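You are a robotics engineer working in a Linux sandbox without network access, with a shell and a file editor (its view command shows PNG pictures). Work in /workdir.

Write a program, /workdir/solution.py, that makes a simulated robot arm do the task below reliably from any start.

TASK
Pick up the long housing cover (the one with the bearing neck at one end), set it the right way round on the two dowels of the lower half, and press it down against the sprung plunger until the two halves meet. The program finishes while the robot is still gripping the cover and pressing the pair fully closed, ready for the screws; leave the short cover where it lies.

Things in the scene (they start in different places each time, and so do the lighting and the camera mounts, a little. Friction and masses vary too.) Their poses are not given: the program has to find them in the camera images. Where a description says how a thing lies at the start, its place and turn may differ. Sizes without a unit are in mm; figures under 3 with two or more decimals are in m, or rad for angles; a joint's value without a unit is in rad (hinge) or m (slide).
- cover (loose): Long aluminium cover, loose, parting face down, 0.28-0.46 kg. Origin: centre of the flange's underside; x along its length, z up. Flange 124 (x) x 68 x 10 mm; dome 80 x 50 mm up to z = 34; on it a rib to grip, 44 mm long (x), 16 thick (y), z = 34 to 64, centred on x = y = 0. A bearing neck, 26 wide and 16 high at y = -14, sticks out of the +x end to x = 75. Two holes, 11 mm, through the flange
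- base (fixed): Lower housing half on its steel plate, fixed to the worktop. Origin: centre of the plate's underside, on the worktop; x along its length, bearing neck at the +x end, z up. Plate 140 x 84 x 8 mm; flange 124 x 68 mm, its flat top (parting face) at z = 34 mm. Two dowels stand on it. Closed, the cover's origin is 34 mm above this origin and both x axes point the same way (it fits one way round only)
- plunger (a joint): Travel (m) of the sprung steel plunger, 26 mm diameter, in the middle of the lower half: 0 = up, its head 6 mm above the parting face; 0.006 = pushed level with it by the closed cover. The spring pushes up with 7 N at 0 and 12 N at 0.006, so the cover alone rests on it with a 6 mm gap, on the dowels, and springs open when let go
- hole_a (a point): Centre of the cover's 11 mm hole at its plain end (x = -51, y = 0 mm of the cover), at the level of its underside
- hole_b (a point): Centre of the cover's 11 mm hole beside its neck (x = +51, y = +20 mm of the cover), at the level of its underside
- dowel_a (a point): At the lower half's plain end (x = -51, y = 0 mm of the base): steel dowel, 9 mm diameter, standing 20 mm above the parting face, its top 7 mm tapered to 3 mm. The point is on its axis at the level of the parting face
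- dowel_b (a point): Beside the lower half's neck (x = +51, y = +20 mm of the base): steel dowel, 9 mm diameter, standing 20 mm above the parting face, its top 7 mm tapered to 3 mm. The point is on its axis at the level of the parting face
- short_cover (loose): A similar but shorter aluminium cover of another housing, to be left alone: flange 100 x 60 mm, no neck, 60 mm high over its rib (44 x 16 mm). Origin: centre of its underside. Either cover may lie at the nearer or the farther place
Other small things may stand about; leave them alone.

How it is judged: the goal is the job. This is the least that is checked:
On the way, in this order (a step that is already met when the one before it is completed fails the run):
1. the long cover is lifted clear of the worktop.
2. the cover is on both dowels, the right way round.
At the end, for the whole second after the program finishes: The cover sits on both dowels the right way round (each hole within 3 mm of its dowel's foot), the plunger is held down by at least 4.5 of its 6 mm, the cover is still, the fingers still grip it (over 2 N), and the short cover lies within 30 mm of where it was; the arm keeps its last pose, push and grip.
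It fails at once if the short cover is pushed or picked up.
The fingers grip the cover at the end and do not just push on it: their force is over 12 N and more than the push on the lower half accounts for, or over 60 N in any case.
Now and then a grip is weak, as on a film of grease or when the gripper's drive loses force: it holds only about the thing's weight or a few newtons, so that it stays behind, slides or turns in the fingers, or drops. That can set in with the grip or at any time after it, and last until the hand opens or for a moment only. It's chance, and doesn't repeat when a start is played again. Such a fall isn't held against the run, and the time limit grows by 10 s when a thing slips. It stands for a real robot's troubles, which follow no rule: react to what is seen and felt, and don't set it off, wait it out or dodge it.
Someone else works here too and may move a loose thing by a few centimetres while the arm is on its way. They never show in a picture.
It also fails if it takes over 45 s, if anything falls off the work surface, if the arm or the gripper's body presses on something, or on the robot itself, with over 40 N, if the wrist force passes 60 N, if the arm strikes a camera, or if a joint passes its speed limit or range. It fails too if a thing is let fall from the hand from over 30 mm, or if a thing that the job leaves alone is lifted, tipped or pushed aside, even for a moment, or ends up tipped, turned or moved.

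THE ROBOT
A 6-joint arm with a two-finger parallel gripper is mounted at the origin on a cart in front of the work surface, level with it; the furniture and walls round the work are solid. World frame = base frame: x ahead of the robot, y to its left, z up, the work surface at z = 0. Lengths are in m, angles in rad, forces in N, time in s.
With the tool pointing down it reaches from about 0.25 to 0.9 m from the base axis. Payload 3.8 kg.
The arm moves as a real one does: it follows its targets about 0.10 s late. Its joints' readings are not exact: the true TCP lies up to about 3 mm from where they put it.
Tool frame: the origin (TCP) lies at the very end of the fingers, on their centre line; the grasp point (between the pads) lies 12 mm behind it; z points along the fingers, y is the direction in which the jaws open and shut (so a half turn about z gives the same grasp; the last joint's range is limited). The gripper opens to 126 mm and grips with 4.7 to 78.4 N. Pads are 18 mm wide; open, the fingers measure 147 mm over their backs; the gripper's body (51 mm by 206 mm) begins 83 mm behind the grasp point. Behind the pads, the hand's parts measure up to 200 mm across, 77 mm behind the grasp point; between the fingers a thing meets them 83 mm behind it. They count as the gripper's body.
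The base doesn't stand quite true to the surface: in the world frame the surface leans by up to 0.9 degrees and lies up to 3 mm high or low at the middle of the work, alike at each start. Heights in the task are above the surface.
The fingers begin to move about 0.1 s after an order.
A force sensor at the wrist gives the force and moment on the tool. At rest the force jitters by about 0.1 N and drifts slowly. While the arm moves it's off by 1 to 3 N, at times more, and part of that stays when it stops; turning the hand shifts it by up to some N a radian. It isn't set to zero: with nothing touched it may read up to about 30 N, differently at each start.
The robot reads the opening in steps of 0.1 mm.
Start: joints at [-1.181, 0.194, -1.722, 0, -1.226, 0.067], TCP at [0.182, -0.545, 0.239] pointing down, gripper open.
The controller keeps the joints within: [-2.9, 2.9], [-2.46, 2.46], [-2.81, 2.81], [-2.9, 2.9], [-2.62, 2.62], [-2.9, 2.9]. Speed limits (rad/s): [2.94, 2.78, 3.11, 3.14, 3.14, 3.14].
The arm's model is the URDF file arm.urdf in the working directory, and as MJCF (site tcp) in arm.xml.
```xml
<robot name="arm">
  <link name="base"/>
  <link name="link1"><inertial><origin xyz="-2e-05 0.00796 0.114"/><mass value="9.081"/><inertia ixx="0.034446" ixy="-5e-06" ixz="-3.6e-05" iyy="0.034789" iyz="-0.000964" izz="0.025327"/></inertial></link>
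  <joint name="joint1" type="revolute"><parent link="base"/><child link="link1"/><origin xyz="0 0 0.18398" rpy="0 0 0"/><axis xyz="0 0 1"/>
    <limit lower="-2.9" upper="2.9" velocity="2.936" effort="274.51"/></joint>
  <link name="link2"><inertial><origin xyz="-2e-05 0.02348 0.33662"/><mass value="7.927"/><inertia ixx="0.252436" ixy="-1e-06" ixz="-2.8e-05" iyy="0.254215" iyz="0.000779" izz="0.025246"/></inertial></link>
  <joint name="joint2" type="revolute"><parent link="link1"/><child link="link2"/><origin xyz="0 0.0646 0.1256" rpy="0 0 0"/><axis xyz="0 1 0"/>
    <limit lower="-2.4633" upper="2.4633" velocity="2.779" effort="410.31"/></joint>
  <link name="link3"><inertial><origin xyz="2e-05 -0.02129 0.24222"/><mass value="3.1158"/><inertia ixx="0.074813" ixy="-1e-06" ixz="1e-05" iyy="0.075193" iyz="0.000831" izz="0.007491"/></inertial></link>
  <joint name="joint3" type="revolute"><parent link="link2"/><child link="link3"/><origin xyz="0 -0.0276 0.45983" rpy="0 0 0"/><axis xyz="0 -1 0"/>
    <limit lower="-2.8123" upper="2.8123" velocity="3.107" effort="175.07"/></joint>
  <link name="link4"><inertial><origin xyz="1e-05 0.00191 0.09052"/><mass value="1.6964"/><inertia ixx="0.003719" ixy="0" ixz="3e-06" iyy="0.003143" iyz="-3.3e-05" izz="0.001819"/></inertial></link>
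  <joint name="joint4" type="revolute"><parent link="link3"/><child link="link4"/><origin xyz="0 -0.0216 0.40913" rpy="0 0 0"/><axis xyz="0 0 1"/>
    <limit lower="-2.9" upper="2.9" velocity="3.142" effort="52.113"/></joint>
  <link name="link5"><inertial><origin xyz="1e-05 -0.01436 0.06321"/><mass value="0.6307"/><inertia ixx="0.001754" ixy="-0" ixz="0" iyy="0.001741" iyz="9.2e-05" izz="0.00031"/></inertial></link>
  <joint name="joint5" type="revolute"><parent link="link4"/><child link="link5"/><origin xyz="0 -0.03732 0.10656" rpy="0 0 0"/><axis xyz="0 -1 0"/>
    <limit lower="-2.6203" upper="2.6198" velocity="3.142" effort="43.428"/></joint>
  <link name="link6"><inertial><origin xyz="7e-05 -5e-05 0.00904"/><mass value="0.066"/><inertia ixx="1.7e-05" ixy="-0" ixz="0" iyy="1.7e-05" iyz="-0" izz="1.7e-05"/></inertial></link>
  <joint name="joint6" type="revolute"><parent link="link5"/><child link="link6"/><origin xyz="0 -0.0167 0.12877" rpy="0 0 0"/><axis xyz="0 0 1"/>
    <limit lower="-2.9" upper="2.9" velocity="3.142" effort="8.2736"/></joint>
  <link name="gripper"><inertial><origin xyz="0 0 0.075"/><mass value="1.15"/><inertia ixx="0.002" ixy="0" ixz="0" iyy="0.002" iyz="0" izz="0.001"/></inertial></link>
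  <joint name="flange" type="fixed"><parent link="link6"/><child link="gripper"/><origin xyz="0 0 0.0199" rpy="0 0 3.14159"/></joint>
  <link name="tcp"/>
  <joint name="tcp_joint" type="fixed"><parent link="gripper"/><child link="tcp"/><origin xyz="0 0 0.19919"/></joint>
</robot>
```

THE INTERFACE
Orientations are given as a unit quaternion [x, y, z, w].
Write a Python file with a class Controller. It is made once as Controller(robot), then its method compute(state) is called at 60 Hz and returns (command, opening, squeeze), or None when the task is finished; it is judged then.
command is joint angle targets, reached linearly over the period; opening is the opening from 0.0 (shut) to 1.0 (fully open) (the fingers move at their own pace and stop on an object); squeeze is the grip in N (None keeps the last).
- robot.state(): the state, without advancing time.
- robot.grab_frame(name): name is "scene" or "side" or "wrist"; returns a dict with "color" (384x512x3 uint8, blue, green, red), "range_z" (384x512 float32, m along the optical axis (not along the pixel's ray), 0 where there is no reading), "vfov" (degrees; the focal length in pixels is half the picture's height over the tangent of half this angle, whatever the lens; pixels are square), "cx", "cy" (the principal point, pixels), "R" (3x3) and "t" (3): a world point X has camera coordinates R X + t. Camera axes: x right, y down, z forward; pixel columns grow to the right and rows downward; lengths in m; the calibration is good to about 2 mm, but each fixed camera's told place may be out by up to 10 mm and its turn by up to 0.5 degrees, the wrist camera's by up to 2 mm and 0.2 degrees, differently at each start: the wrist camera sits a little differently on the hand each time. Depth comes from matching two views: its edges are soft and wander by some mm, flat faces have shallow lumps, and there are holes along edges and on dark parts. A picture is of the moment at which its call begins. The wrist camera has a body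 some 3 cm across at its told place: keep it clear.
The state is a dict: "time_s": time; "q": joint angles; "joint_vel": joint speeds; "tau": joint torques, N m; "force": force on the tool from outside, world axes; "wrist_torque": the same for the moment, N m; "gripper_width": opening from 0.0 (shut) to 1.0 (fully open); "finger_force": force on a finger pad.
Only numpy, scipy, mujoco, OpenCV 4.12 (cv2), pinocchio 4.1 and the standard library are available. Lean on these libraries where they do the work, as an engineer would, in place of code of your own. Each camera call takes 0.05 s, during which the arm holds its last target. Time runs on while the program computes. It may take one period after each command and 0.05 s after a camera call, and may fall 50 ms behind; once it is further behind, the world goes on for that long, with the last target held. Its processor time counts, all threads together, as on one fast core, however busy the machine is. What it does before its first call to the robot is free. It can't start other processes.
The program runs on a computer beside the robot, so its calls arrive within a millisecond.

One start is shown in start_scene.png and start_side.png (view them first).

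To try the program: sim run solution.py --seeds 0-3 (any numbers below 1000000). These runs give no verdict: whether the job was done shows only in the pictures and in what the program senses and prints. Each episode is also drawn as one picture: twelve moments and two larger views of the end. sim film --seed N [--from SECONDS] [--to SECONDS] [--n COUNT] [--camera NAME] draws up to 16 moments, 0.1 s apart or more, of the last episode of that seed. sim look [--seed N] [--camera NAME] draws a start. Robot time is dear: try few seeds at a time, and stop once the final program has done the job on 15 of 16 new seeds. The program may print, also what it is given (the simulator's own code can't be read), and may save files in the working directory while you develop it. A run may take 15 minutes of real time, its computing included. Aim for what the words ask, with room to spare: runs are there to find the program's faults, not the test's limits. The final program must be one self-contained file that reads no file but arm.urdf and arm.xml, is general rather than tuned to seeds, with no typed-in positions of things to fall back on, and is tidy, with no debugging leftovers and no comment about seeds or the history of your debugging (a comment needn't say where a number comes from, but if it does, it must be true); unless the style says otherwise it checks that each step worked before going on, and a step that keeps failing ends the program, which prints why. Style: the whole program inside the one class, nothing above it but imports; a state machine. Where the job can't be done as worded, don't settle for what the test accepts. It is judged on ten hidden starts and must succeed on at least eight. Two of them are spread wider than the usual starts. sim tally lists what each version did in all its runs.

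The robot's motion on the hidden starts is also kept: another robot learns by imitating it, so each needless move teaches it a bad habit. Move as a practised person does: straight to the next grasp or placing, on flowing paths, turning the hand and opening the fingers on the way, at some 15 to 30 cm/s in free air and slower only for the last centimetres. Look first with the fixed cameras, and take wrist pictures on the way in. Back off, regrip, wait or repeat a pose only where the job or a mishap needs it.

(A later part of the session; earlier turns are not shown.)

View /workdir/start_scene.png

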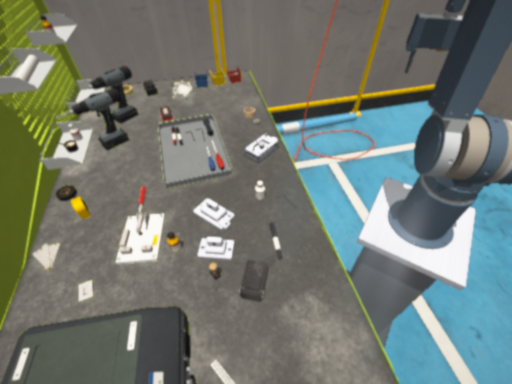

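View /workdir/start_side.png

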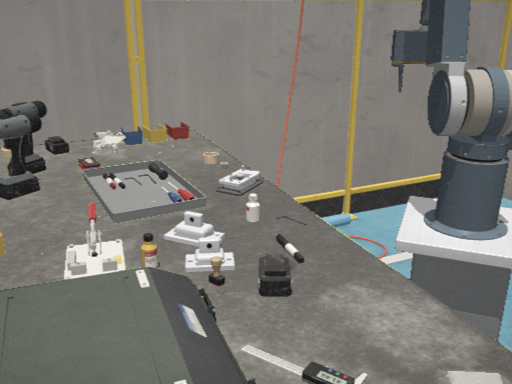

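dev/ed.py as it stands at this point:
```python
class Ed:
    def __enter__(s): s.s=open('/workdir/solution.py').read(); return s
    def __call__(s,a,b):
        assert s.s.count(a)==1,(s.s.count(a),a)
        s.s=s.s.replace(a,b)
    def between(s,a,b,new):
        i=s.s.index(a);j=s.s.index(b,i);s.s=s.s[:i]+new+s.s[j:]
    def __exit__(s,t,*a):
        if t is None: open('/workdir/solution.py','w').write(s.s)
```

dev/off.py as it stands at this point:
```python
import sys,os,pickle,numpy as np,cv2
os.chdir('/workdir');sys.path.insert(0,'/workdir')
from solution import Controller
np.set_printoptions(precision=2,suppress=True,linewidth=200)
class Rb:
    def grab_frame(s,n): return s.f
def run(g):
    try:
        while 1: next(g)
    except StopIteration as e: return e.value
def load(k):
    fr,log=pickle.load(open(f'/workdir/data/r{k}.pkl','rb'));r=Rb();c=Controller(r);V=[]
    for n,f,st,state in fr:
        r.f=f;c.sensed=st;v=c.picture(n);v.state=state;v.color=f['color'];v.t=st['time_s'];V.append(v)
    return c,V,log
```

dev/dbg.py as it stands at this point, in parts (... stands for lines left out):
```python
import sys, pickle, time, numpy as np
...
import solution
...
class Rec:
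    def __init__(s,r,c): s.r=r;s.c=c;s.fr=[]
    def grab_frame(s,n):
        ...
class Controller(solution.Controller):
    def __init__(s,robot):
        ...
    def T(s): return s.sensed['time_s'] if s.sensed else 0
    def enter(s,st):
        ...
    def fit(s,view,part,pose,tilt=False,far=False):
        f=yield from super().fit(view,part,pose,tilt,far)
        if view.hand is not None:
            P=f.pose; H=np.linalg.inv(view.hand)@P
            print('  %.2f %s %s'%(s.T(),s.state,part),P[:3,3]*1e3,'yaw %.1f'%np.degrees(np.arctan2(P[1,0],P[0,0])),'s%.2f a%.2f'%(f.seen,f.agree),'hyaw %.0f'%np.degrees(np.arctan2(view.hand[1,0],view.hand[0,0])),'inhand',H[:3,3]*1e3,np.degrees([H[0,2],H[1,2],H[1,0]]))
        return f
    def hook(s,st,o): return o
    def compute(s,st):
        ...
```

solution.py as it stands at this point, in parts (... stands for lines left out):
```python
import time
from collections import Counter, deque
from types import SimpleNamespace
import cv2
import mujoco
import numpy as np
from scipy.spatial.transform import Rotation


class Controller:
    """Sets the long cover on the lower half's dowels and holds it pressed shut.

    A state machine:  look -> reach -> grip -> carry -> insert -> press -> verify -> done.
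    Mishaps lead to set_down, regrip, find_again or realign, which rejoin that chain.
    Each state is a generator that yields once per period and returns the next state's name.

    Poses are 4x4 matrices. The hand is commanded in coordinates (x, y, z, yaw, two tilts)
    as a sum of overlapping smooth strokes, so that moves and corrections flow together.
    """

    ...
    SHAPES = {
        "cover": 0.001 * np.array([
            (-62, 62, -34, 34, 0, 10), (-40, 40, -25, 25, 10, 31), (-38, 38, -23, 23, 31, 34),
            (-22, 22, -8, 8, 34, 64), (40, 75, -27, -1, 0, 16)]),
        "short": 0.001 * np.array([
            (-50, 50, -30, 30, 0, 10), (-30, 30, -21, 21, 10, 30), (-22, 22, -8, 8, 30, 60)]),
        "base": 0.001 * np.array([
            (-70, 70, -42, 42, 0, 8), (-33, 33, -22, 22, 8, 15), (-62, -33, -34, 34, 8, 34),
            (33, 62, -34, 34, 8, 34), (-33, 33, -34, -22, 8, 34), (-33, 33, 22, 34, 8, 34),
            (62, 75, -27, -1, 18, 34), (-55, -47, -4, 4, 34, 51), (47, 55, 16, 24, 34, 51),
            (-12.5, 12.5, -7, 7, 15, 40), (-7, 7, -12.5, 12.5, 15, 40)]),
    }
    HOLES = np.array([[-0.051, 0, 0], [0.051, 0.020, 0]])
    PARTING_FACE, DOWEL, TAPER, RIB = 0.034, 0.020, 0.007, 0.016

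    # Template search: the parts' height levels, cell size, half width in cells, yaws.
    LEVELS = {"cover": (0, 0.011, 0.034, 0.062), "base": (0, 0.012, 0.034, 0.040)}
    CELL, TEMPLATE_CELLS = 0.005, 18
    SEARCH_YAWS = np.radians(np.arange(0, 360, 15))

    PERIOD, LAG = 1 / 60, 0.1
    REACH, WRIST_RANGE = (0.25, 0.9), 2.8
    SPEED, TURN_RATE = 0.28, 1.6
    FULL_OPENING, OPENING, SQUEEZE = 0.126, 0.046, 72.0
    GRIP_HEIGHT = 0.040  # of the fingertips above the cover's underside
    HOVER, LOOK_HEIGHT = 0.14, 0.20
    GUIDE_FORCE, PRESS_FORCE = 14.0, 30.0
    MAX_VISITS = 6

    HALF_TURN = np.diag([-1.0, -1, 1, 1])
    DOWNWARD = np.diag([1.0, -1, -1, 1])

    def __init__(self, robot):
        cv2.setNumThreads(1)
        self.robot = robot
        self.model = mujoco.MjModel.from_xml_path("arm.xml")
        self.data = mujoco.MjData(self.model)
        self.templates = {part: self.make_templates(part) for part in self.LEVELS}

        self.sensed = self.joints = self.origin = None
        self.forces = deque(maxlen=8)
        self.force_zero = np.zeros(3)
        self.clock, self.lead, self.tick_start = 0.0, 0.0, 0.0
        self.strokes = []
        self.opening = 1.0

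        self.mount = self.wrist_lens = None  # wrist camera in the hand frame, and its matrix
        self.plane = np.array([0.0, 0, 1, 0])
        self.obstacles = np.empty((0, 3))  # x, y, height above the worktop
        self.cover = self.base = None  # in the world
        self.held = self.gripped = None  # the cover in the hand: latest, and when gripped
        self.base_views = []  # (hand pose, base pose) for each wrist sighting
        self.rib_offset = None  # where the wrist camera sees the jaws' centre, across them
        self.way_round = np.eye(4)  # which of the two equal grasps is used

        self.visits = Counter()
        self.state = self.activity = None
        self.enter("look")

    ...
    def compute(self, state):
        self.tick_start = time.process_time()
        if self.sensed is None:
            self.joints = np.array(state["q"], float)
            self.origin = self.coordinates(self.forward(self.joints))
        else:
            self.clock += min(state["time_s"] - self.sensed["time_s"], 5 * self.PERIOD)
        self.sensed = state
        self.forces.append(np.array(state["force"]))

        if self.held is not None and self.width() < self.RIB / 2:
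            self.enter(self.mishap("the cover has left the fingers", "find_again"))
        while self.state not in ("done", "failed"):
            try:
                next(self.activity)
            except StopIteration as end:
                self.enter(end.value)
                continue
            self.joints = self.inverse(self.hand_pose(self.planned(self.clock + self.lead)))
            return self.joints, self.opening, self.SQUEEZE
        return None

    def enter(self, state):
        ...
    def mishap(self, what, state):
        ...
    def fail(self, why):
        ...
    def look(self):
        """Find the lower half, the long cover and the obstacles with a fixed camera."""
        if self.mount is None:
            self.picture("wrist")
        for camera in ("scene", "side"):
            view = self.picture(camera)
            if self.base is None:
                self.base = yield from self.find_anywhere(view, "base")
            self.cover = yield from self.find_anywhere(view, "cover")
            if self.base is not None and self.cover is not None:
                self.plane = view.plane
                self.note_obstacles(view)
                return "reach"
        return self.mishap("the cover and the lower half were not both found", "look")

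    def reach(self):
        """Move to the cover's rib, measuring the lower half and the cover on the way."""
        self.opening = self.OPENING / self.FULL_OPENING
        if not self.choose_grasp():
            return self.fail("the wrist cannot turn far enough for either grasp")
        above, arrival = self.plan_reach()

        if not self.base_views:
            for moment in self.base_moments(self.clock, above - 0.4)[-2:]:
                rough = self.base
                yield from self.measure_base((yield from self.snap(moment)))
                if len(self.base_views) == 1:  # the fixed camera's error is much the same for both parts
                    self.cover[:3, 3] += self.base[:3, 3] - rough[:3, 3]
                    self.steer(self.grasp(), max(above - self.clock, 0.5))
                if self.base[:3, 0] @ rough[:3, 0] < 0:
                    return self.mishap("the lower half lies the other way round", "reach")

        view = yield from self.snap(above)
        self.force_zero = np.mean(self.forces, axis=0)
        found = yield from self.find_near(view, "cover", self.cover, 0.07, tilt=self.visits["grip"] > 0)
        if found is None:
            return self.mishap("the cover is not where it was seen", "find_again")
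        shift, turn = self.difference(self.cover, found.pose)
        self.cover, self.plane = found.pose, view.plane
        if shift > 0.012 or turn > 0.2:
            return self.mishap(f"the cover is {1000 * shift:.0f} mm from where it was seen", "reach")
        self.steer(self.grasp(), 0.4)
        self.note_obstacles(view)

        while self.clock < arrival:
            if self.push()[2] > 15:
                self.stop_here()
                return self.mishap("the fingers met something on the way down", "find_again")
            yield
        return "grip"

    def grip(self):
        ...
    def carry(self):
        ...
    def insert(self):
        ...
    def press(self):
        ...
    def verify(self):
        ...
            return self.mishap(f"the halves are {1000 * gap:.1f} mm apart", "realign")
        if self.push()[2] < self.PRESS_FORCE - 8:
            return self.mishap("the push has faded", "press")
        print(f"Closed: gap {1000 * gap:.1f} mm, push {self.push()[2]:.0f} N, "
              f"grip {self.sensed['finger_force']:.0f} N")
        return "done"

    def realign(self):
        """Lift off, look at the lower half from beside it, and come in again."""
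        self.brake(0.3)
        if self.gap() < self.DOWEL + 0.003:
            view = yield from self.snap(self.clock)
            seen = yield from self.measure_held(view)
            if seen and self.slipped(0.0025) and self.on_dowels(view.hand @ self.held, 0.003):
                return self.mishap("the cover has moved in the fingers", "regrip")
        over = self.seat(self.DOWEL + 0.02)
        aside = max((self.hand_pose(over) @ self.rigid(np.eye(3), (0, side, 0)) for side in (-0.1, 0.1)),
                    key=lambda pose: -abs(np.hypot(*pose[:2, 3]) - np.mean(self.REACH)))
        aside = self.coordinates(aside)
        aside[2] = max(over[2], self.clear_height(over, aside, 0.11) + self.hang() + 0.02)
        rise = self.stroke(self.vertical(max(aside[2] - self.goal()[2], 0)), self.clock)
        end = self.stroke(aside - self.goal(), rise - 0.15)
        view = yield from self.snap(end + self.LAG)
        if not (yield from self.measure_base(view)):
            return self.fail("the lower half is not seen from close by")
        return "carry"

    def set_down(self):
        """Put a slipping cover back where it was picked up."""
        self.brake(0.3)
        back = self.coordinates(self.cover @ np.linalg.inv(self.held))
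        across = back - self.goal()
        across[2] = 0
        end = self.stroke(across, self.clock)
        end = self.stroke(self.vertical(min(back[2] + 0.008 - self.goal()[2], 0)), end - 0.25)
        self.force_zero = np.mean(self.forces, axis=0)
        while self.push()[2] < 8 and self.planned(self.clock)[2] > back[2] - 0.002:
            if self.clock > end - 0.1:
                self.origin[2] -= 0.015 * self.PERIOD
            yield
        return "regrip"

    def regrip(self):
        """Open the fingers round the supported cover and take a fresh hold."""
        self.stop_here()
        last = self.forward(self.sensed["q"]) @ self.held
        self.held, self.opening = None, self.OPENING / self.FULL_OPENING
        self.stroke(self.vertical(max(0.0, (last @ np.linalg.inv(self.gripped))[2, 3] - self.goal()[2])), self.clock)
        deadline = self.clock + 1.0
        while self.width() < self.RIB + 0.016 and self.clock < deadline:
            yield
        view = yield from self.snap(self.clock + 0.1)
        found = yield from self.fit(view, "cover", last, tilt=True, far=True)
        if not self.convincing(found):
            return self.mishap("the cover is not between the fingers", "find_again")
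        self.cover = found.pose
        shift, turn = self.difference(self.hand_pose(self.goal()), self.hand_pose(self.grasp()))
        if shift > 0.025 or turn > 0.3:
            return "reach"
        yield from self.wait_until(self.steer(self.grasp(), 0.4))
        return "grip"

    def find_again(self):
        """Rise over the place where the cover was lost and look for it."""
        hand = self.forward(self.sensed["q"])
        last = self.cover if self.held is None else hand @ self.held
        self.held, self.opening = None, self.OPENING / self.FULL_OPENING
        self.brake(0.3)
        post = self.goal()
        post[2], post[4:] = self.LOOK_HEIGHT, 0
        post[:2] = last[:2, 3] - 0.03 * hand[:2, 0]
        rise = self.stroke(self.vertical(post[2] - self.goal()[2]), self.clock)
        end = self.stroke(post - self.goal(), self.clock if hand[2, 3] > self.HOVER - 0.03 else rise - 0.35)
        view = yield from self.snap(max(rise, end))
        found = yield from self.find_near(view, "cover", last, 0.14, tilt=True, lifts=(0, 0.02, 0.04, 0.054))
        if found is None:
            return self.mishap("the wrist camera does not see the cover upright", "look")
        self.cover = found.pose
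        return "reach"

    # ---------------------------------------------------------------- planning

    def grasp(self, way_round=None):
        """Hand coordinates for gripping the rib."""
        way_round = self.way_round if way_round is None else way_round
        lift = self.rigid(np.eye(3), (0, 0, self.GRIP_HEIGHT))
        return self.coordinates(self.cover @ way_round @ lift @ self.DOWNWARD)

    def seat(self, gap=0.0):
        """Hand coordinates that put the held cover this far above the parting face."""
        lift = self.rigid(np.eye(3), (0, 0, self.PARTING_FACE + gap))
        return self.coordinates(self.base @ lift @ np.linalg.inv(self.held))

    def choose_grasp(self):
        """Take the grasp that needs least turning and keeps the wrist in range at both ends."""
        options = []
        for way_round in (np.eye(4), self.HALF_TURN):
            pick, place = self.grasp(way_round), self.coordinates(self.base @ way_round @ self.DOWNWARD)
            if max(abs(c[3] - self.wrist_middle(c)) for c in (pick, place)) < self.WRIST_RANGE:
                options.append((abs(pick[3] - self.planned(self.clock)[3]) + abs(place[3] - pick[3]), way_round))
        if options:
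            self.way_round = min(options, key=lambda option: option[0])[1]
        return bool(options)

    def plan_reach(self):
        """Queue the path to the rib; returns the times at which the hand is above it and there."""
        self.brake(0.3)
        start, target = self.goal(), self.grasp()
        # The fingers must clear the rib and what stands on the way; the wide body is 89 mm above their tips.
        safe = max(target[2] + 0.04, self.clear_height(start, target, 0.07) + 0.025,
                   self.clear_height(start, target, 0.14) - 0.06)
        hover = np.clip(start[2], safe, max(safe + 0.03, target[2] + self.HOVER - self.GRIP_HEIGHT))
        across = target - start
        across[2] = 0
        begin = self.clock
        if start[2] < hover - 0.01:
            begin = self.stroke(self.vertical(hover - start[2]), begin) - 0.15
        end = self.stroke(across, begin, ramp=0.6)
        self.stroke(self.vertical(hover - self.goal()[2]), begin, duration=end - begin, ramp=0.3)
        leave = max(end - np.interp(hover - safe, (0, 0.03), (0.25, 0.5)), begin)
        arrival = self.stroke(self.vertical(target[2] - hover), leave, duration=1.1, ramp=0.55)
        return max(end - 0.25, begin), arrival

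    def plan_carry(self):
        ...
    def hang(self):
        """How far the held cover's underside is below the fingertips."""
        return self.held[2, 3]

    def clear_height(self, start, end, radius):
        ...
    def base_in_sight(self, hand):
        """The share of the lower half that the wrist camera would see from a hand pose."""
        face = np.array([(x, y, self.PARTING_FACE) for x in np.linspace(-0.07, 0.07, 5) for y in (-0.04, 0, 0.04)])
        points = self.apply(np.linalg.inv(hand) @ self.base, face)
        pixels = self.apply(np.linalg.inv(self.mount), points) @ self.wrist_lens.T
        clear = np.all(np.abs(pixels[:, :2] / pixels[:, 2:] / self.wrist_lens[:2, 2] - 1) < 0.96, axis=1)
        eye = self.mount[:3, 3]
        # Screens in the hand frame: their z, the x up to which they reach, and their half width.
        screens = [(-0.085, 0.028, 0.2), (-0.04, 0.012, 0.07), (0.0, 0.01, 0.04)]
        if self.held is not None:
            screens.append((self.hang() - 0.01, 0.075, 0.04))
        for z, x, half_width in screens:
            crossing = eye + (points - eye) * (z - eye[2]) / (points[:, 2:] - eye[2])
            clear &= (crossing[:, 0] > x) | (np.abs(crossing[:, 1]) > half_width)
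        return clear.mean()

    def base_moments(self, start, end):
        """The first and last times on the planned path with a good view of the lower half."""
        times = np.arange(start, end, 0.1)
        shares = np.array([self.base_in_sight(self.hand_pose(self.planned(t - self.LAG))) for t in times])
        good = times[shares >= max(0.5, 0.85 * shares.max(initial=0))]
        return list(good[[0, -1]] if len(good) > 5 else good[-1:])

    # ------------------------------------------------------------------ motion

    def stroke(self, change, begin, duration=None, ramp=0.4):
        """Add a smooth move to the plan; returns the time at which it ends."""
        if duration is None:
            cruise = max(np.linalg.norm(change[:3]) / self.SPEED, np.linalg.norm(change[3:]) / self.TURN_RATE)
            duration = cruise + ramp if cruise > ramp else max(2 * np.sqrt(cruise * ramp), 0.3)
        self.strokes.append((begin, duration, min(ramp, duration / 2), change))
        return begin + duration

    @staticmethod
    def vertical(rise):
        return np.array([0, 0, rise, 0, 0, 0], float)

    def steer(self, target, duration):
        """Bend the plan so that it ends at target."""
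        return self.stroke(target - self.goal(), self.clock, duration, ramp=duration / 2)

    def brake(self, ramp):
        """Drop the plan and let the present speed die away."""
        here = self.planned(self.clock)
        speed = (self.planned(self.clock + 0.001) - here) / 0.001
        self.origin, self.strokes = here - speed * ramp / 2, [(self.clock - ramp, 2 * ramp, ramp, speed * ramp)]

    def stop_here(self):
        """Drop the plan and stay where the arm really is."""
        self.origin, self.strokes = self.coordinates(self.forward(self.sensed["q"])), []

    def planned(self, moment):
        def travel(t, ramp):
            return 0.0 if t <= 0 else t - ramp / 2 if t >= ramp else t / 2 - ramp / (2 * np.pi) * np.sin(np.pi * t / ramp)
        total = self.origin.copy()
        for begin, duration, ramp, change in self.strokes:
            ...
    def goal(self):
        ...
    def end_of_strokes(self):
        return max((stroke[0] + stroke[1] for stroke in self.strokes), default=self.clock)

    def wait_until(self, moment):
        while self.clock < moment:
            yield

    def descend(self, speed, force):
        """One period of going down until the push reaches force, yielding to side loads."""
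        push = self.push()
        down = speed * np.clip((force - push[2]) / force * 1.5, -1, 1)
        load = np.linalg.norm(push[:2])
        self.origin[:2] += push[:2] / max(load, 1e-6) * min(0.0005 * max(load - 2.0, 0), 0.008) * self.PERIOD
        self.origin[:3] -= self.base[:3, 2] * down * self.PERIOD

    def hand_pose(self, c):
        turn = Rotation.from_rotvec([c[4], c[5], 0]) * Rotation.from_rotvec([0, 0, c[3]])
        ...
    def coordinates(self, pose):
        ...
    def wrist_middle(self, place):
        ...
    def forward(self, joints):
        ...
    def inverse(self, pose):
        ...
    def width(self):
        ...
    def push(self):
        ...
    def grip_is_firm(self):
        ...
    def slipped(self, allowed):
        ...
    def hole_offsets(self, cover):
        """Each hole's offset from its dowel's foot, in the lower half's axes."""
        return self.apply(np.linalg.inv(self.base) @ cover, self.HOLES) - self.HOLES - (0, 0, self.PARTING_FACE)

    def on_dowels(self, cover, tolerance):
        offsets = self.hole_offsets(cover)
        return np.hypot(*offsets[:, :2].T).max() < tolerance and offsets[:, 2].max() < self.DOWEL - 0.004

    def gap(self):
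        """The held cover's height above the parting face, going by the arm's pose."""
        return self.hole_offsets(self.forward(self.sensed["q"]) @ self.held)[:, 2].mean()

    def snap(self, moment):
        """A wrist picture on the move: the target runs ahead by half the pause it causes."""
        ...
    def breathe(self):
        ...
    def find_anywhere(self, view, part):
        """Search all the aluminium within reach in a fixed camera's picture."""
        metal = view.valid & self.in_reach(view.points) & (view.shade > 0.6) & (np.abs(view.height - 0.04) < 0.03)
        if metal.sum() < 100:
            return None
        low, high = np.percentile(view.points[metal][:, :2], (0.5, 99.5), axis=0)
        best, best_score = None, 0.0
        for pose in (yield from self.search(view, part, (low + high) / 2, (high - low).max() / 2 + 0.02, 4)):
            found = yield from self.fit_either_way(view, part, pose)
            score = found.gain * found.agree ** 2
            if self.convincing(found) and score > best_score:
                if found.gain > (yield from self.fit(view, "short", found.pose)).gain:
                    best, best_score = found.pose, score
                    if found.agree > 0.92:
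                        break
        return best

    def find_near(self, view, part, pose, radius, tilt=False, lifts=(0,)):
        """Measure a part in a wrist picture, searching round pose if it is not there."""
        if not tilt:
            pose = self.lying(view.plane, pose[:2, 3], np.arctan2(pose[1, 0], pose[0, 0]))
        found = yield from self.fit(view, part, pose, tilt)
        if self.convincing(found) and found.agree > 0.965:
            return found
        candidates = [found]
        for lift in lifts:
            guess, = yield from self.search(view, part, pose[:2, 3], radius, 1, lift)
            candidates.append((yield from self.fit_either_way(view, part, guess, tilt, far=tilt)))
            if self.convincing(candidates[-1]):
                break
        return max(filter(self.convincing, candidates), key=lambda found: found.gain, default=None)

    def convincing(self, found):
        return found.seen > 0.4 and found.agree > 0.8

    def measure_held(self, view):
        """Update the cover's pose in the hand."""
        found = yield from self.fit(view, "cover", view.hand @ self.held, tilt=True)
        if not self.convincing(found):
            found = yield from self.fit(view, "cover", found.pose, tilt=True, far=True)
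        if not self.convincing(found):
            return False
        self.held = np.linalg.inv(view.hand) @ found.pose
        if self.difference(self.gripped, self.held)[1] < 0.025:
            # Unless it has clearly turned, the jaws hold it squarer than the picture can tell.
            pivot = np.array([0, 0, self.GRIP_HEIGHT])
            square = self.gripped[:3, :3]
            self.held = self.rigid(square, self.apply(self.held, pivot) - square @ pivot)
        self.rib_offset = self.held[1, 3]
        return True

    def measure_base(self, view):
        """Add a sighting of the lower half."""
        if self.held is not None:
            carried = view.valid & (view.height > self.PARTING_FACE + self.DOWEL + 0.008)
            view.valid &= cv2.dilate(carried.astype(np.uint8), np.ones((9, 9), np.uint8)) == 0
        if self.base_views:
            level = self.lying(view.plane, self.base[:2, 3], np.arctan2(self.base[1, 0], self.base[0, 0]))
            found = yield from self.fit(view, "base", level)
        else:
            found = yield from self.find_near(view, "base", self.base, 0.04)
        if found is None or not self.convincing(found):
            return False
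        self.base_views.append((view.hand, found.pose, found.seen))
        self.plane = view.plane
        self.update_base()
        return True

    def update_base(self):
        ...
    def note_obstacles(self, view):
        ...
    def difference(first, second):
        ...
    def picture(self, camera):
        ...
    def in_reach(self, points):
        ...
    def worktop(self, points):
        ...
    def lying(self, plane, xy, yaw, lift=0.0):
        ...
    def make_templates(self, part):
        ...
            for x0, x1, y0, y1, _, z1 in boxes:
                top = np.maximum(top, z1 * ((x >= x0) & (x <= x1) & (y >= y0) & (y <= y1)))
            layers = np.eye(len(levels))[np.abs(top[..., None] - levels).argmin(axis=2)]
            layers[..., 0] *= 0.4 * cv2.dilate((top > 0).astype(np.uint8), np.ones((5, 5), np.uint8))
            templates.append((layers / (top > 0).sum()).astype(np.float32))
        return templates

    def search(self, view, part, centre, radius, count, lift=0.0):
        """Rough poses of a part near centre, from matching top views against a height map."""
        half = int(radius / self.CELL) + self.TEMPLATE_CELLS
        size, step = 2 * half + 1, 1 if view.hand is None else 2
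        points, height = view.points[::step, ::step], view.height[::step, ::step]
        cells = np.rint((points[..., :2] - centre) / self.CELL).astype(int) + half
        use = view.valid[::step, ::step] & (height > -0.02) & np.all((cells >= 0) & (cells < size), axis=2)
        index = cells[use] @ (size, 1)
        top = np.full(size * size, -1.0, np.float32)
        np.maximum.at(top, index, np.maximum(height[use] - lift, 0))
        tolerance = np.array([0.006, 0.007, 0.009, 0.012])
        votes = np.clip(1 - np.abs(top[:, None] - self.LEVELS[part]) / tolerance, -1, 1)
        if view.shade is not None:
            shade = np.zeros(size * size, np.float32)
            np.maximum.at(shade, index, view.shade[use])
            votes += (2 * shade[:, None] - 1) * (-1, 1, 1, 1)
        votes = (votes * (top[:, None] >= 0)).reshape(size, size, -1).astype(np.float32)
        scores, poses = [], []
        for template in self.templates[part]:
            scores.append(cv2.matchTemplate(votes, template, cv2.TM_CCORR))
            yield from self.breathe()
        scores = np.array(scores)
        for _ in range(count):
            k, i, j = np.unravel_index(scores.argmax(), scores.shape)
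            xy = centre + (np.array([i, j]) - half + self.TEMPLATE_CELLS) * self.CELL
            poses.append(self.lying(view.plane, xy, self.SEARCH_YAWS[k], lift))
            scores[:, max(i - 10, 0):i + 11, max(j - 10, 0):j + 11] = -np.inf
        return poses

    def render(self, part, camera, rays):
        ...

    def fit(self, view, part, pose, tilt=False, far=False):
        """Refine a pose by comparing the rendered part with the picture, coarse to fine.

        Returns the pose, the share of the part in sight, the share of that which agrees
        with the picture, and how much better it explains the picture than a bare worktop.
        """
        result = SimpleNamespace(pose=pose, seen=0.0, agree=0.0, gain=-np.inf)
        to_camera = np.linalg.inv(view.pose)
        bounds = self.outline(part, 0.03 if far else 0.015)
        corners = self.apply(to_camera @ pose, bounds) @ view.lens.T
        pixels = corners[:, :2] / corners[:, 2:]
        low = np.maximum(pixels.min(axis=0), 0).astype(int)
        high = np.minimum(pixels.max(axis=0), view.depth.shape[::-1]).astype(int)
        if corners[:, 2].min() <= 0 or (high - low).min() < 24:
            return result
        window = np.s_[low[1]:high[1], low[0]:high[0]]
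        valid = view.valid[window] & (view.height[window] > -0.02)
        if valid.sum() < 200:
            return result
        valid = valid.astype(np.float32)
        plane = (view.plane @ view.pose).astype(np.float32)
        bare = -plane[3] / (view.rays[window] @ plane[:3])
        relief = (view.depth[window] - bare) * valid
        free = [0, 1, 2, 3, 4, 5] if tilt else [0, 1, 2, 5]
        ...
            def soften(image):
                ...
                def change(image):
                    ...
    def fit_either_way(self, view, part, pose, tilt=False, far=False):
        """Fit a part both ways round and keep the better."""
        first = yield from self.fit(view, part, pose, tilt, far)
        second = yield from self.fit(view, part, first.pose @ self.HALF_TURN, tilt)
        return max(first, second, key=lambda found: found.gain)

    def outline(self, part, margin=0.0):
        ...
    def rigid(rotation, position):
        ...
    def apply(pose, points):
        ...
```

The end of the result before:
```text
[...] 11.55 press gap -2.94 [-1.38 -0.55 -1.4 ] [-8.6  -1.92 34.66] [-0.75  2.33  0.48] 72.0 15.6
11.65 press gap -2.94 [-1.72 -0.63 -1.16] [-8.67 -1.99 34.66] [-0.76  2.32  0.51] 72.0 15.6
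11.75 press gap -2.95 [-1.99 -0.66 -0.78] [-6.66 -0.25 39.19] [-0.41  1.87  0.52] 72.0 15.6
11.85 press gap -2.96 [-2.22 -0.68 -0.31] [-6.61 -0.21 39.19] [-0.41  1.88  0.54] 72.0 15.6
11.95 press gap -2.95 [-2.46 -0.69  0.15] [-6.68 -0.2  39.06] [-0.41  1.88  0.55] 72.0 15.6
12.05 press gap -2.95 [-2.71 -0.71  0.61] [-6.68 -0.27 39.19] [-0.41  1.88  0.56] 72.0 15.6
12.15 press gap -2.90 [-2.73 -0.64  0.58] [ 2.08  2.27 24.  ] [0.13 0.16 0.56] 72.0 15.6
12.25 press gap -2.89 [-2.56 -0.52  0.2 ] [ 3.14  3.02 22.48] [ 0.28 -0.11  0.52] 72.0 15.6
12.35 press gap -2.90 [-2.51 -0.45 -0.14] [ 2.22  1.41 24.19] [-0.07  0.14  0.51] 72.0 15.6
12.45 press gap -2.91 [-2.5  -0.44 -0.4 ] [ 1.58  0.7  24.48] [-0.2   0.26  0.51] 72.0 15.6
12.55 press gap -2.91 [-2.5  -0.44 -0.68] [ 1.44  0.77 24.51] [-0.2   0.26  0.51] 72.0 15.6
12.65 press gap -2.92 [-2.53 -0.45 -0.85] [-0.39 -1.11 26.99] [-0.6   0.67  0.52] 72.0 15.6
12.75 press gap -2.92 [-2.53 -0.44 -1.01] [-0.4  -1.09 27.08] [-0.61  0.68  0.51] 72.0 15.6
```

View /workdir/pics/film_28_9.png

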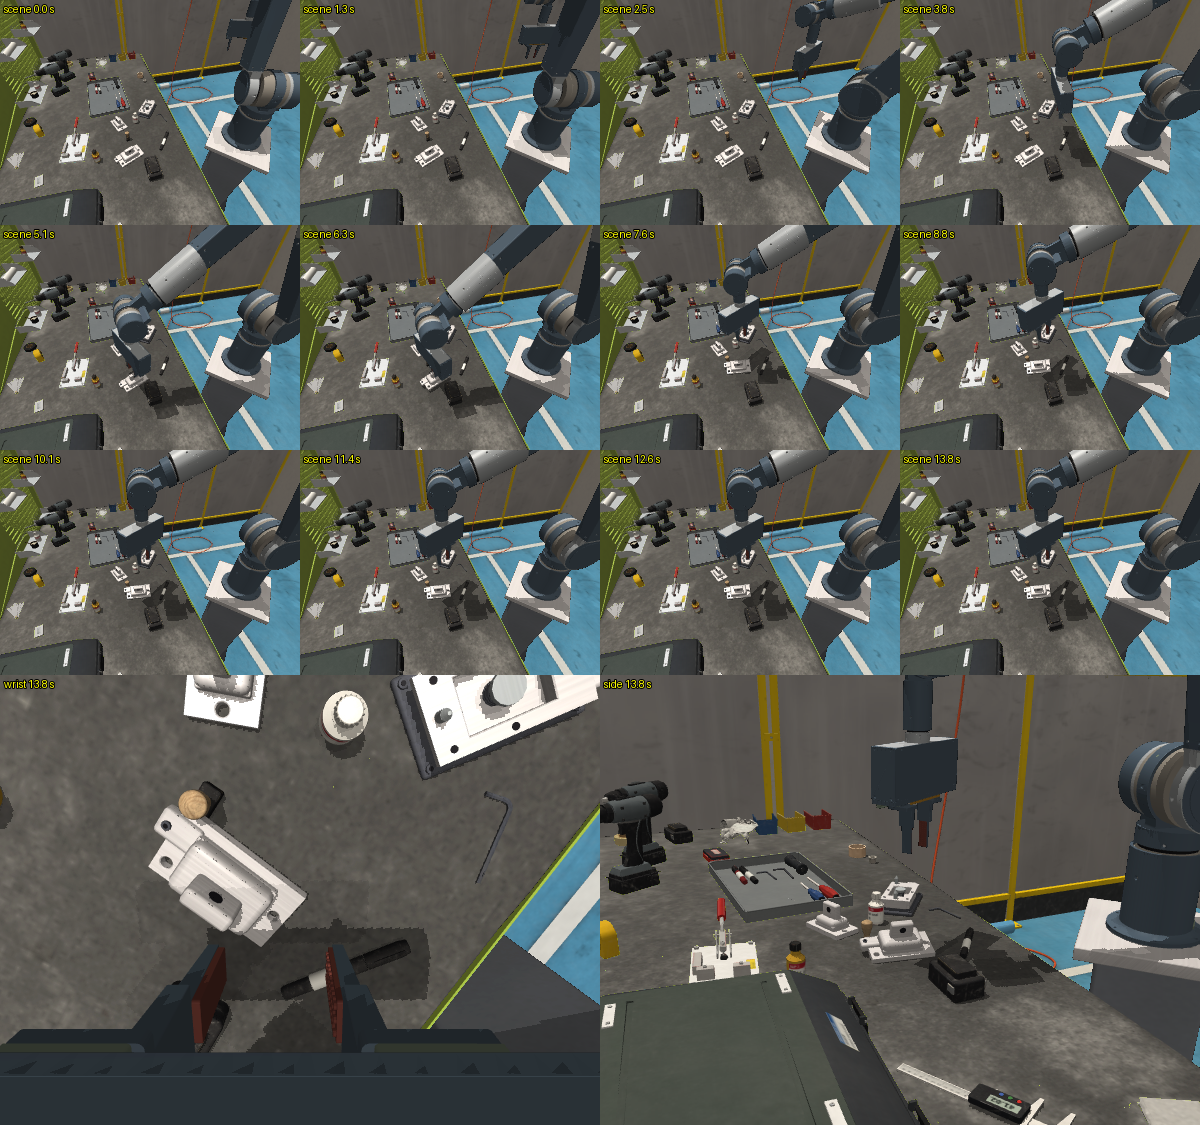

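```bash
cd /workdir/dev; python - <<'E'
from ed import Ed
with Ed() as rep:
    rep('''        if self.held is not None and self.width() < self.RIB / 2:
            self.enter(self.mishap("the cover has left the fingers", "find_again"))
''','''        if self.held is not None and self.width() < self.RIB / 2:
            self.enter(self.mishap("the cover has left the fingers", "find_again"))
        elif self.state == "carry" and not self.grip_is_firm() and self.nearer_pick():
            self.enter(self.mishap("the grip has weakened", "set_down"))
''')
    rep("    HOVER, LOOK_HEIGHT = 0.14, 0.20\n","    HOVER, LOOK_HEIGHT = 0.10, 0.18  # above the grasp; above the worktop\n")
    rep("14.0, 30.0","14.0, 26.0")
    rep("MAX_VISITS = 6","MAX_VISITS = 7")
    rep('''        return self.mishap("the cover and the lower half were not both found", "look")
''','''        missing = "lower half" if self.base is None else "long cover, standing upright,"
        return self.mishap(f"the {missing} is not seen by the fixed cameras", "look")
''')
    rep.between('''        above, arrival = self.plan_reach()''','''    def realign''','''        if not self.body_has_room():
            return self.fail("the cover leans so that the hand has no room to grip it")
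        above, arrival = self.plan_reach()

        if not self.base_views:
            for moment in (yield from self.swing_past_base(above)):
                rough = self.base
                seen = yield from self.measure_base((yield from self.snap(moment)))
                if seen and len(self.base_views) == 1:
                    # The fixed camera's error is much the same for both parts.
                    self.cover[:3, 3] += self.base[:3, 3] - rough[:3, 3]
                    self.steer(self.grasp(), max(above - self.clock, 0.5))
                if self.base[:3, 0] @ rough[:3, 0] < 0:
                    return self.mishap("the lower half lies the other way round", "reach")

        view = yield from self.snap(above)
        self.force_zero = np.mean(self.forces, axis=0)
        if self.lies_flat(self.cover):
            found = yield from self.find_lying(view, "cover", self.cover, 0.07)
        else:
            found = yield from self.fit(view, "cover", self.cover, tilt=True)
        if not self.convincing(found):
            return self.mishap("the cover is not where it was seen", "find_again")
        shift, turn = self.difference(self.cover, found.pose)
        self.cover, self.plane = found.pose, view.plane
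        if shift > 0.012 or turn > 0.2:
            return self.mishap(f"the cover is {1000 * shift:.0f} mm from where it was seen", "reach")
        self.steer(self.grasp(), 0.4)
        self.note_obstacles(view)
        if self.base_in_sight(view.hand) > 0.45:
            yield from self.measure_base(view)

        while self.clock < arrival:
            if np.linalg.norm(self.push()) > 15:
                self.stop_here()
                return self.mishap("the hand met something on the way down", "find_again")
            yield
        return "grip"

    def grip(self):
        """Close on the rib and check the width and the force."""
        self.opening, self.force_zero = 0.0, np.mean(self.forces, axis=0)
        deadline = self.clock + 1.2
        while self.clock < deadline and not (self.grip_is_firm() and self.width() < self.RIB + 0.002):
            yield
        if abs(self.width() - self.RIB) > 0.003:
            return self.mishap(f"the fingers closed to {1000 * self.width():.0f} mm", "find_again")
        hand = self.hand_pose(self.goal())
        hand[:3, 3] = self.forward(self.sensed["q"])[:3, 3]
        self.held = self.gripped = np.linalg.inv(hand) @ self.cover
        if not self.grip_is_firm():
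            return self.mishap("the grip is weak", "regrip")
        if not self.on_dowels(self.cover, 0.003):
            return "carry"
        level = self.rigid(self.base[:3, :3], self.cover[:3, 3])
        self.steer(self.coordinates(level @ np.linalg.inv(self.held)), 0.4)
        return "insert"

    def carry(self):
        """Lift the cover, check it in the hand, and bring it over the dowels."""
        lifted, above, arrival = self.plan_carry()
        moments = [lifted] + self.base_moments(lifted + 0.3, above - 0.3)[0][-1:]
        for moment in moments + ([above] if above > lifted + 0.3 else []):
            view = yield from self.snap(moment)
            if not (yield from self.measure_held(view)):
                return self.mishap("the cover is not seen properly in the hand", "set_down")
            if self.slipped(0.003) and self.nearer_pick():
                return self.mishap("the cover is slipping", "set_down")
            self.plane = view.plane
            if self.base_in_sight(view.hand) > 0.35:
                yield from self.measure_base(view)
            self.update_base()
            self.steer(self.seat(self.DOWEL + 0.004), max(above + 0.4 - self.clock, 0.35))
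        if not self.base_views:
            return self.mishap("the lower half has not been seen closely", "realign")
        yield from self.wait_until(max(arrival, self.end_of_strokes()) - 0.1)
        return "insert"

    def insert(self):
        """Lower the cover on to the dowels, giving way sideways to their tapers."""
        lowest, since = self.gap(), self.clock
        while self.gap() > self.DOWEL - self.TAPER - 0.005:
            if self.gap() > self.DOWEL + 0.0015 and self.push()[2] < 5:
                self.force_zero = np.mean(self.forces, axis=0)
            self.descend(0.018 * np.clip(1.5 * (1 - self.push()[2] / self.GUIDE_FORCE), -1, 1))
            if self.gap() < lowest - 0.0005:
                lowest, since = self.gap(), self.clock
            elif self.clock > since + 0.8:
                return self.mishap(f"stuck with a gap of {1000 * self.gap():.0f} mm", "realign")
            yield
        return "press"

    def press(self):
        """Push the plunger down until the force builds up against the parting face."""
        deadline, steady = self.clock + 5.0, 0
        while steady < 10:
            steady = steady + 1 if self.push()[2] > self.PRESS_FORCE else 0
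            if not steady:
                self.descend(min(np.interp(self.gap(), (0.001, 0.005), (0.005, 0.018)),
                                 np.interp(self.push()[2], (self.GUIDE_FORCE, self.PRESS_FORCE), (0.018, 0.003))))
            if not self.grip_is_firm() or self.gap() < -0.004 or self.clock > deadline:
                return self.mishap("the grip does not carry the push", "regrip")
            yield
        return "verify"

    def verify(self):
        """Check by eye and by feel that the halves are shut and the grip holds."""
        view = yield from self.snap(self.clock)
        seen = yield from self.measure_held(view)
        if not seen or self.slipped(0.003) or not self.grip_is_firm():
            return self.mishap("the grip has not held", "regrip")
        cover = view.hand @ self.held
        gap = np.mean(self.apply(cover, self.HOLES) @ view.plane[:3]) + view.plane[3] - self.PARTING_FACE
        if not self.on_dowels(cover, 0.005) or gap > 0.0012:
            return self.mishap(f"the halves are {1000 * gap:.1f} mm apart", "realign")
        if self.push()[2] < self.PRESS_FORCE - 4:
            return self.mishap("the push has faded", "press")
        print(f"Closed: gap {1000 * gap:.1f} mm, push {self.push()[2]:.0f} N, "
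              f"grip {self.sensed['finger_force']:.0f} N")
        return "done"

''')
    rep("seen and self.slipped(0.0025)","seen and self.slipped(0.003)")
    rep('''        aside = max((self.hand_pose(over) @ self.rigid(np.eye(3), (0, side, 0)) for side in (-0.1, 0.1)),
                    key=lambda pose: -abs(np.hypot(*pose[:2, 3]) - np.mean(self.REACH)))
        aside = self.coordinates(aside)
''','''        sides = [self.coordinates(self.hand_pose(over) @ self.rigid(np.eye(3), (0, y, 0))) for y in (-0.1, 0.1)]
        aside = min(sides, key=lambda side: abs(np.hypot(*side[:2]) - np.mean(self.REACH)))
''')
    rep.between('''    def set_down''','''    # ---------------------------------------------------------------- planning''','''    def set_down(self):
        """Put a slipping cover back where it was picked up."""
        self.brake(0.25)
        back = self.coordinates(self.cover @ np.linalg.inv(self.gripped))
        back[2] += max(self.held[2, 3] - self.gripped[2, 3], 0.0)
        across = back - self.goal()
        across[2] = 0
        end = self.stroke(across, self.clock)
        end = self.stroke(self.vertical(min(back[2] + 0.005 - self.goal()[2], 0)), max(end - 0.25, self.clock))
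        self.force_zero = np.mean(self.forces, axis=0)
        while self.push()[2] < 10 and (self.clock < end or self.planned(self.clock)[2] > back[2] - 0.002):
            if self.clock > end - 0.15:
                self.origin[2] -= 0.018 * self.PERIOD
            yield
        return "regrip"

    def regrip(self):
        """Open the fingers round the supported cover and take a fresh hold."""
        self.stop_here()
        last = self.forward(self.sensed["q"]) @ self.held
        if self.on_dowels(last, 0.008):
            # Let the plunger come up first, or it jams the cover against the fingertips.
            gap = max(self.gap(), self.PLUNGER)
            self.cover = self.base @ self.rigid(np.eye(3), (0, 0, self.PARTING_FACE + gap))
            rise = self.vertical(max(self.grasp()[2] + 0.001 - self.goal()[2], 0))
            yield from self.wait_until(self.stroke(rise, self.clock) - 0.15)
        self.held, self.opening = None, self.OPENING / self.FULL_OPENING
        deadline = self.clock + 1.0
        while self.width() < self.RIB + 0.016 and self.clock < deadline:
            yield
        view = yield from self.snap(self.clock + 0.05)
        found = yield from self.fit(view, "cover", self.cover, tilt=True, far=True)
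        if not self.convincing(found):
            return self.mishap("the cover is not between the fingers", "find_again")
        self.cover = found.pose
        shift, turn = self.difference(self.hand_pose(self.goal()), self.hand_pose(self.grasp()))
        if shift > 0.028 or turn > 0.3:
            return "reach"
        if shift > 0.002 or turn > 0.02:
            yield from self.wait_until(self.steer(self.grasp(), 0.4))
        return "grip"

    def find_again(self):
        """Rise over the place where the cover was lost and look for it."""
        hand = self.forward(self.sensed["q"])
        last = self.cover if self.held is None else hand @ self.held
        left_behind = self.held is not None and np.hypot(*(last - self.cover)[:2, 3]) < 0.02
        self.held, self.opening = None, self.OPENING / self.FULL_OPENING
        self.brake(0.3)
        post = self.goal()
        post[:2] = last[:2, 3] - (0.0 if left_behind else 0.03) * hand[:2, 0]
        post[2] = max(post[2], self.grasp()[2] + 0.07 if left_behind else self.LOOK_HEIGHT)
        post[4:] = 0
        rise = self.stroke(self.vertical(post[2] - self.goal()[2]), self.clock)
        end = self.stroke(post - self.goal(), self.clock if hand[2, 3] > self.HOVER else rise - 0.3)
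        view = yield from self.snap(max(rise, end, self.clock + 0.5))
        found = yield from self.find_lying(view, "cover", last, 0.12)
        if not self.convincing(found) or found.agree < 0.92:
            found = max(found, (yield from self.find_leaning(view, last[:2, 3], 0.1)), key=self.merit)
        if not self.convincing(found):
            return self.mishap("the wrist camera does not see the cover upright", "look")
        self.cover, self.plane = found.pose, view.plane
        return "reach"

''')
    rep("PARTING_FACE, DOWEL, TAPER, RIB = 0.034, 0.020, 0.007, 0.016","PARTING_FACE, DOWEL, TAPER, PLUNGER, RIB = 0.034, 0.020, 0.007, 0.006, 0.016")
    rep("target[2] + self.HOVER - self.GRIP_HEIGHT))\n        across = target - start\n        across[2] = 0\n","target[2] + self.HOVER))\n        inward = np.r_[self.cover[:3, 2] / self.cover[2, 2] * (target[2] - hover), 0, 0, 0]\n        across = target - inward - start\n        across[2] = 0\n")
    rep("self.stroke(self.vertical(target[2] - hover), leave, duration=1.1","self.stroke(inward, leave, duration=1.1")
    rep('''    def plan_reach''','''    def body_has_room(self):
        """Whether the gripper's body stays above its surroundings at the grasp."""
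        ends = self.apply(self.hand_pose(self.grasp()), np.array([(0, y, -0.089) for y in (-0.103, 0.103)]))
        return all(end[2] > self.clear_height(end, end, 0.03) + 0.005 for end in ends)

    def plan_reach''')
    rep('''        """How far the held cover's underside is below the fingertips."""
        return self.held[2, 3]
''','''        """How far the held cover's lowest corner is below the fingertips."""
        goal = self.goal()
        return goal[2] - self.apply(self.hand_pose(goal) @ self.held, self.outline("cover"))[:, 2].min()

    def nearer_pick(self):
        """Whether the place the cover came from is nearer than the lower half."""
        here = self.planned(self.clock)[:2]
        return np.hypot(*(here - self.cover[:2, 3])) < np.hypot(*(here - self.base[:2, 3])) - 0.03
''')
    rep("screens.append((self.hang() - 0.01,","screens.append((self.held[2, 3] - 0.01,")
    rep.between('''    def base_moments''','''    # ------------------------------------------------------------------ motion''','''    def base_moments(self, start, end):
        """The first and last times on the planned path with the best view of the lower half, and its share."""
        times = np.arange(start, end, 0.1)
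        shares = np.array([self.base_in_sight(self.hand_pose(self.planned(t - self.LAG))) for t in times])
        best = shares.max(initial=0)
        good = times[shares >= max(0.4, 0.9 * best)]
        return list(good[[0, -1]] if len(good) > 5 else good[-1:]), best

    def swing_past_base(self, above):
        """Bow the path just enough for a good view of the lower half; returns the times for pictures."""
        plain, start = self.strokes, self.clock
        moments, best = self.base_moments(start, above - 0.35)
        times = np.arange(start, above, 0.1)
        passing = min(times, key=lambda t: np.hypot(*(self.planned(t)[:2] - self.base[:2, 3])), default=start)
        passing = min(passing, above - 0.8)
        if best > 0.7 or passing < start + 1.0:
            return moments
        chosen, best = plain, best + 0.1
        line = self.goal()[:2] - self.planned(start)[:2]
        side = np.r_[line[1], -line[0], 0, 0, 0, 0] / np.hypot(*line)
        side *= np.sign(side[:2] @ (self.base[:2, 3] - self.planned(passing)[:2]))
        for bow in (0.03, 0.06, 0.09):
            yield from self.breathe()
            self.strokes = list(plain)
            self.stroke(side * bow, self.clock, passing - self.clock, ramp=0.6)
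            self.stroke(-side * bow, passing, above + 0.25 - passing, ramp=0.6)
            bowed, self.strokes, (bowed_moments, share) = self.strokes, plain, self.base_moments(start, above - 0.35)
            if share > best:
                chosen, moments, best = bowed, bowed_moments, share
            if best > 0.7 and chosen is not plain:
                break
        self.strokes = chosen
        return moments

''')
    rep('''    def descend(self, speed, force):
        """One period of going down until the push reaches force, yielding to side loads."""
        push = self.push()
        down = speed * np.clip((force - push[2]) / force * 1.5, -1, 1)
''','''    def descend(self, speed):
        """One period of going down along the dowels, yielding to side loads."""
        push = self.push()
''')
    rep("* down * self.PERIOD","* speed * self.PERIOD")
    rep('''    def gap(self):''','''    def lies_flat(self, pose):
        return pose[:3, 2] @ self.plane[:3] > np.cos(0.03) and abs(self.plane @ pose[:, 3]) < 0.008

    def gap(self):''')
    rep.between('''    def find_near''','''    def measure_held''','''    def find_lying(self, view, part, pose, radius):
        """Measure a part that lies on the worktop in a wrist picture, searching round pose if need be."""
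        pose = self.lying(view.plane, pose[:2, 3], np.arctan2(pose[1, 0], pose[0, 0]))
        found = yield from self.fit(view, part, pose)
        if self.convincing(found) and found.agree > 0.965:
            return found
        guess, = yield from self.search(view, part, pose[:2, 3], radius, 1)
        return max(found, (yield from self.fit_either_way(view, part, guess)), key=self.merit)

    def find_leaning(self, view, centre, radius):
        """Find a cover that fell on something, by searching along the normals of the flat faces there."""
        weight = cv2.blur(view.valid.astype(np.float32), (7, 7))
        smooth = cv2.blur(view.points * view.valid[..., None], (7, 7)) / np.maximum(weight, 0.1)[..., None]
        points, weight = smooth[::3, ::3], weight[::3, ::3]
        normals = np.cross(*np.gradient(points, axis=(0, 1)))
        normals /= np.linalg.norm(normals, axis=2, keepdims=True) + 1e-12
        use = ((weight > 0.9) & (view.height[::3, ::3] > 0.005) & (normals[..., 2] > 0.65)
               & (np.linalg.norm(points[..., :2] - centre, axis=2) < radius))
        points, normals = points[use].astype(float), normals[use].astype(float)
        best = self.NOT_FOUND
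        for _ in range(3):
            if len(points) < 50:
                break
            samples = normals[::max(len(normals) // 100, 1)]
            up = samples[(np.einsum("ik,jk->ij", samples, normals) > np.cos(0.12)).sum(axis=1).argmax()]
            facing = normals @ up > np.cos(0.2)
            up = normals[facing].sum(axis=0) / np.linalg.norm(normals[facing].sum(axis=0))
            # The underside is where the flange, the dome and the rib all find points at their heights.
            levels = points[facing] @ up
            floors = np.arange(levels.min() - 0.066, levels.max(), 0.002)
            votes = sum(np.sqrt((np.abs(levels - floors[:, None] - z) < 0.003).sum(axis=1))
                        for z in (0.010, 0.034, 0.064))
            turn = Rotation.align_vectors([up], [[0, 0, 1]])[0].as_matrix()
            frame = self.rigid(turn, up * floors[votes.argmax()])
            local = cv2.transform(view.points, np.linalg.inv(frame)[:3])
            upright = SimpleNamespace(points=local, height=np.maximum(local[..., 2], 0), valid=view.valid,
                                      hand=view.hand, shade=None, plane=np.array([0.0, 0, 1, 0]))
            middle = self.apply(np.linalg.inv(frame), np.median(points[facing], axis=0))[:2]
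            guess, = yield from self.search(upright, "cover", middle, 0.07, 1)
            found = yield from self.fit_either_way(view, "cover", frame @ guess, tilt=True, far=True)
            best = max(best, found, key=self.merit)
            if self.convincing(best):
                break
            points, normals = points[~facing], normals[~facing]
        return best

    def convincing(self, found):
        return found.seen > 0.35 and found.agree > 0.8

    def merit(self, found):
        return self.convincing(found), found.gain

''')
    rep('self.find_near(view, "base", self.base, 0.04)','self.find_lying(view, "base", self.base, 0.04)')
    rep("if found is None or not self.convincing(found):","if not self.convincing(found):")
    rep("def search(self, view, part, centre, radius, count, lift=0.0):","def search(self, view, part, centre, radius, count):")
    rep("np.maximum(height[use] - lift, 0)","np.maximum(height[use], 0)")
    rep("self.SEARCH_YAWS[k], lift)","self.SEARCH_YAWS[k])")
    rep("        result = SimpleNamespace(pose=pose, seen=0.0, agree=0.0, gain=-np.inf)\n","")
    rep.s=rep.s.replace("return result","return self.NOT_FOUND")
    rep("    HALF_TURN = np","    NOT_FOUND = SimpleNamespace(pose=None, seen=0.0, agree=0.0, gain=-np.inf)\n    HALF_TURN = np")
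    rep('''        second = yield''','''        if first.pose is None:
            return first
        second = yield''')
    rep("return max(first, second, key=lambda found: found.gain)","return max(first, second, key=self.merit)")
    rep('''            found = yield from self.fit(view, "cover", found.pose, tilt=True, far=True)
        if not''','''            found = yield from self.fit(view, "cover", view.hand @ self.held, tilt=True, far=True)
        if not''')
    rep('''            score = found.gain * found.agree ** 2
            if self.convincing(found) and score > best_score:
                if found.gain > (yield from self.fit(view, "short", found.pose)).gain:
                    best, best_score = found.pose, score
                    if found.agree > 0.92:
                        break
        return best
''','''            if self.convincing(found) and found.agree > best.agree:
                if found.gain > (yield from self.fit(view, "short", found.pose)).gain:
                    best = found
            if best.agree > 0.92:
                break
        return best.pose
''')
    rep("best, best_score = None, 0.0","best = self.NOT_FOUND")
    rep("# (hand pose, base pose) for","# (hand pose, base pose, share seen) for")
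    rep('''            self.cover = yield from self.find_anywhere(view, "cover")
            if self.base is not None and self.cover is not None:
                self.plane = view.plane
''','''            cover = yield from self.find_anywhere(view, "cover")
            if self.base is not None and cover is not None:
                self.cover, self.plane = cover, view.plane
''')
E
sed -i 's/if view.hand is not None:/if view.hand is not None and f.pose is not None:/' dbg.py
cat > t6.py <<'E'
from off import *
import time
c,V,log=load('362011')
v=[v for v in V if v.state=='find_again'][0]
for cen in ([.4655,.32],[.44,.36],[.50,.29]):
    t=time.time();f=run(c.find_leaning(v,np.array(cen),.1));print(f.seen,f.agree,f.pose[:3,3],f.pose[:3,2],time.time()-t)
c.cover=f.pose;c.plane=v.plane;c.sensed=log[-1];c.note_obstacles(v);print(c.body_has_room(),c.grasp())
# planning statistics over layouts
c,V,log=load('093231');rng=np.random.default_rng(0);S=[]
q0=log[0]['q'];from solution import Controller as C
for i in range(200):
    b=np.array([.56,.05])+rng.uniform(-1,1,2)*(.15,.15);p=np.array([.52,.30])+rng.uniform(-1,1,2)*(.17,.17)
    if np.hypot(*(b-p))<.14: continue
    c.base=c.lying(c.plane,b,-1.6+rng.uniform(-.6,.6));c.cover=c.lying(c.plane,p,rng.uniform(-3.14,3.14));c.held=None
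    c.origin=c.coordinates(c.forward(q0));c.strokes=[];c.clock=0;c.joints=q0.copy()
    assert c.choose_grasp();ab,ar=c.plan_reach();s0=c.base_moments(0,ab-.35)[1];n=len(c.strokes);m=run(c.swing_past_base(ab));s1=c.base_moments(0,ab-.35)[1];bow=len(c.strokes)>n
    s2=c.base_in_sight(c.hand_pose(c.planned(ab-.1)));Q=[];P=[]
    def go(a,b):
        for t in np.arange(a,b,.05): P.append(c.planned(t));c.joints=c.inverse(c.hand_pose(P[-1]));Q.append(c.joints)
    go(0,ar+.1);c.clock=ar+.1;c.held=np.linalg.inv(c.hand_pose(c.goal()))@c.cover
    li,ab,ar2=c.plan_carry();s3=max(c.base_moments(li+.3,ab-.3)[1],c.base_in_sight(c.hand_pose(c.planned(ab-.1))));go(c.clock,ar2)
    S.append((s0,s1,s2,s3,bow,abs(np.diff(Q,axis=0)).max()/.05,abs(np.array(Q)[:,5]).max(),np.linalg.norm(np.diff(P,axis=0)[:,:3],axis=1).max()/.05))
S=np.array(S,float);print(len(S),'bowed',S[:,4].mean());print(np.percentile(S,[0,2,10,50,100],axis=0));print(np.sort(S[:,1:4].max(1))[:12])
E
python t6.py
```

```text
0.985945945945946 0.9518726955171745 [0.46 0.33 0.01] [-0.17  0.2   0.96] 0.19593334197998047
0.9859520207477848 0.9517020657550189 [0.46 0.33 0.01] [-0.17  0.2   0.96] 0.1832430362701416
0.9859474651389039 0.9518726955171745 [0.46 0.33 0.01] [-0.17  0.2   0.96] 0.17955946922302246
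True [ 0.45  0.34  0.05  0.66 -0.2  -0.18]
173 bowed 0.45664739884393063
[[0.   0.   0.   0.07 0.   0.62 0.74 0.28]
 [0.   0.   0.   0.07 0.   0.64 0.97 0.28]
 [0.   0.33 0.   0.13 0.   0.71 1.18 0.28]
 [0.73 0.87 0.   0.47 0.   1.18 1.71 0.28]
 [1.   1.   1.   0.93 1.   2.1  2.78 0.33]]
[0.13 0.4  0.4  0.4  0.4  0.4  0.4  0.4  0.47 0.47 0.47 0.47]
```

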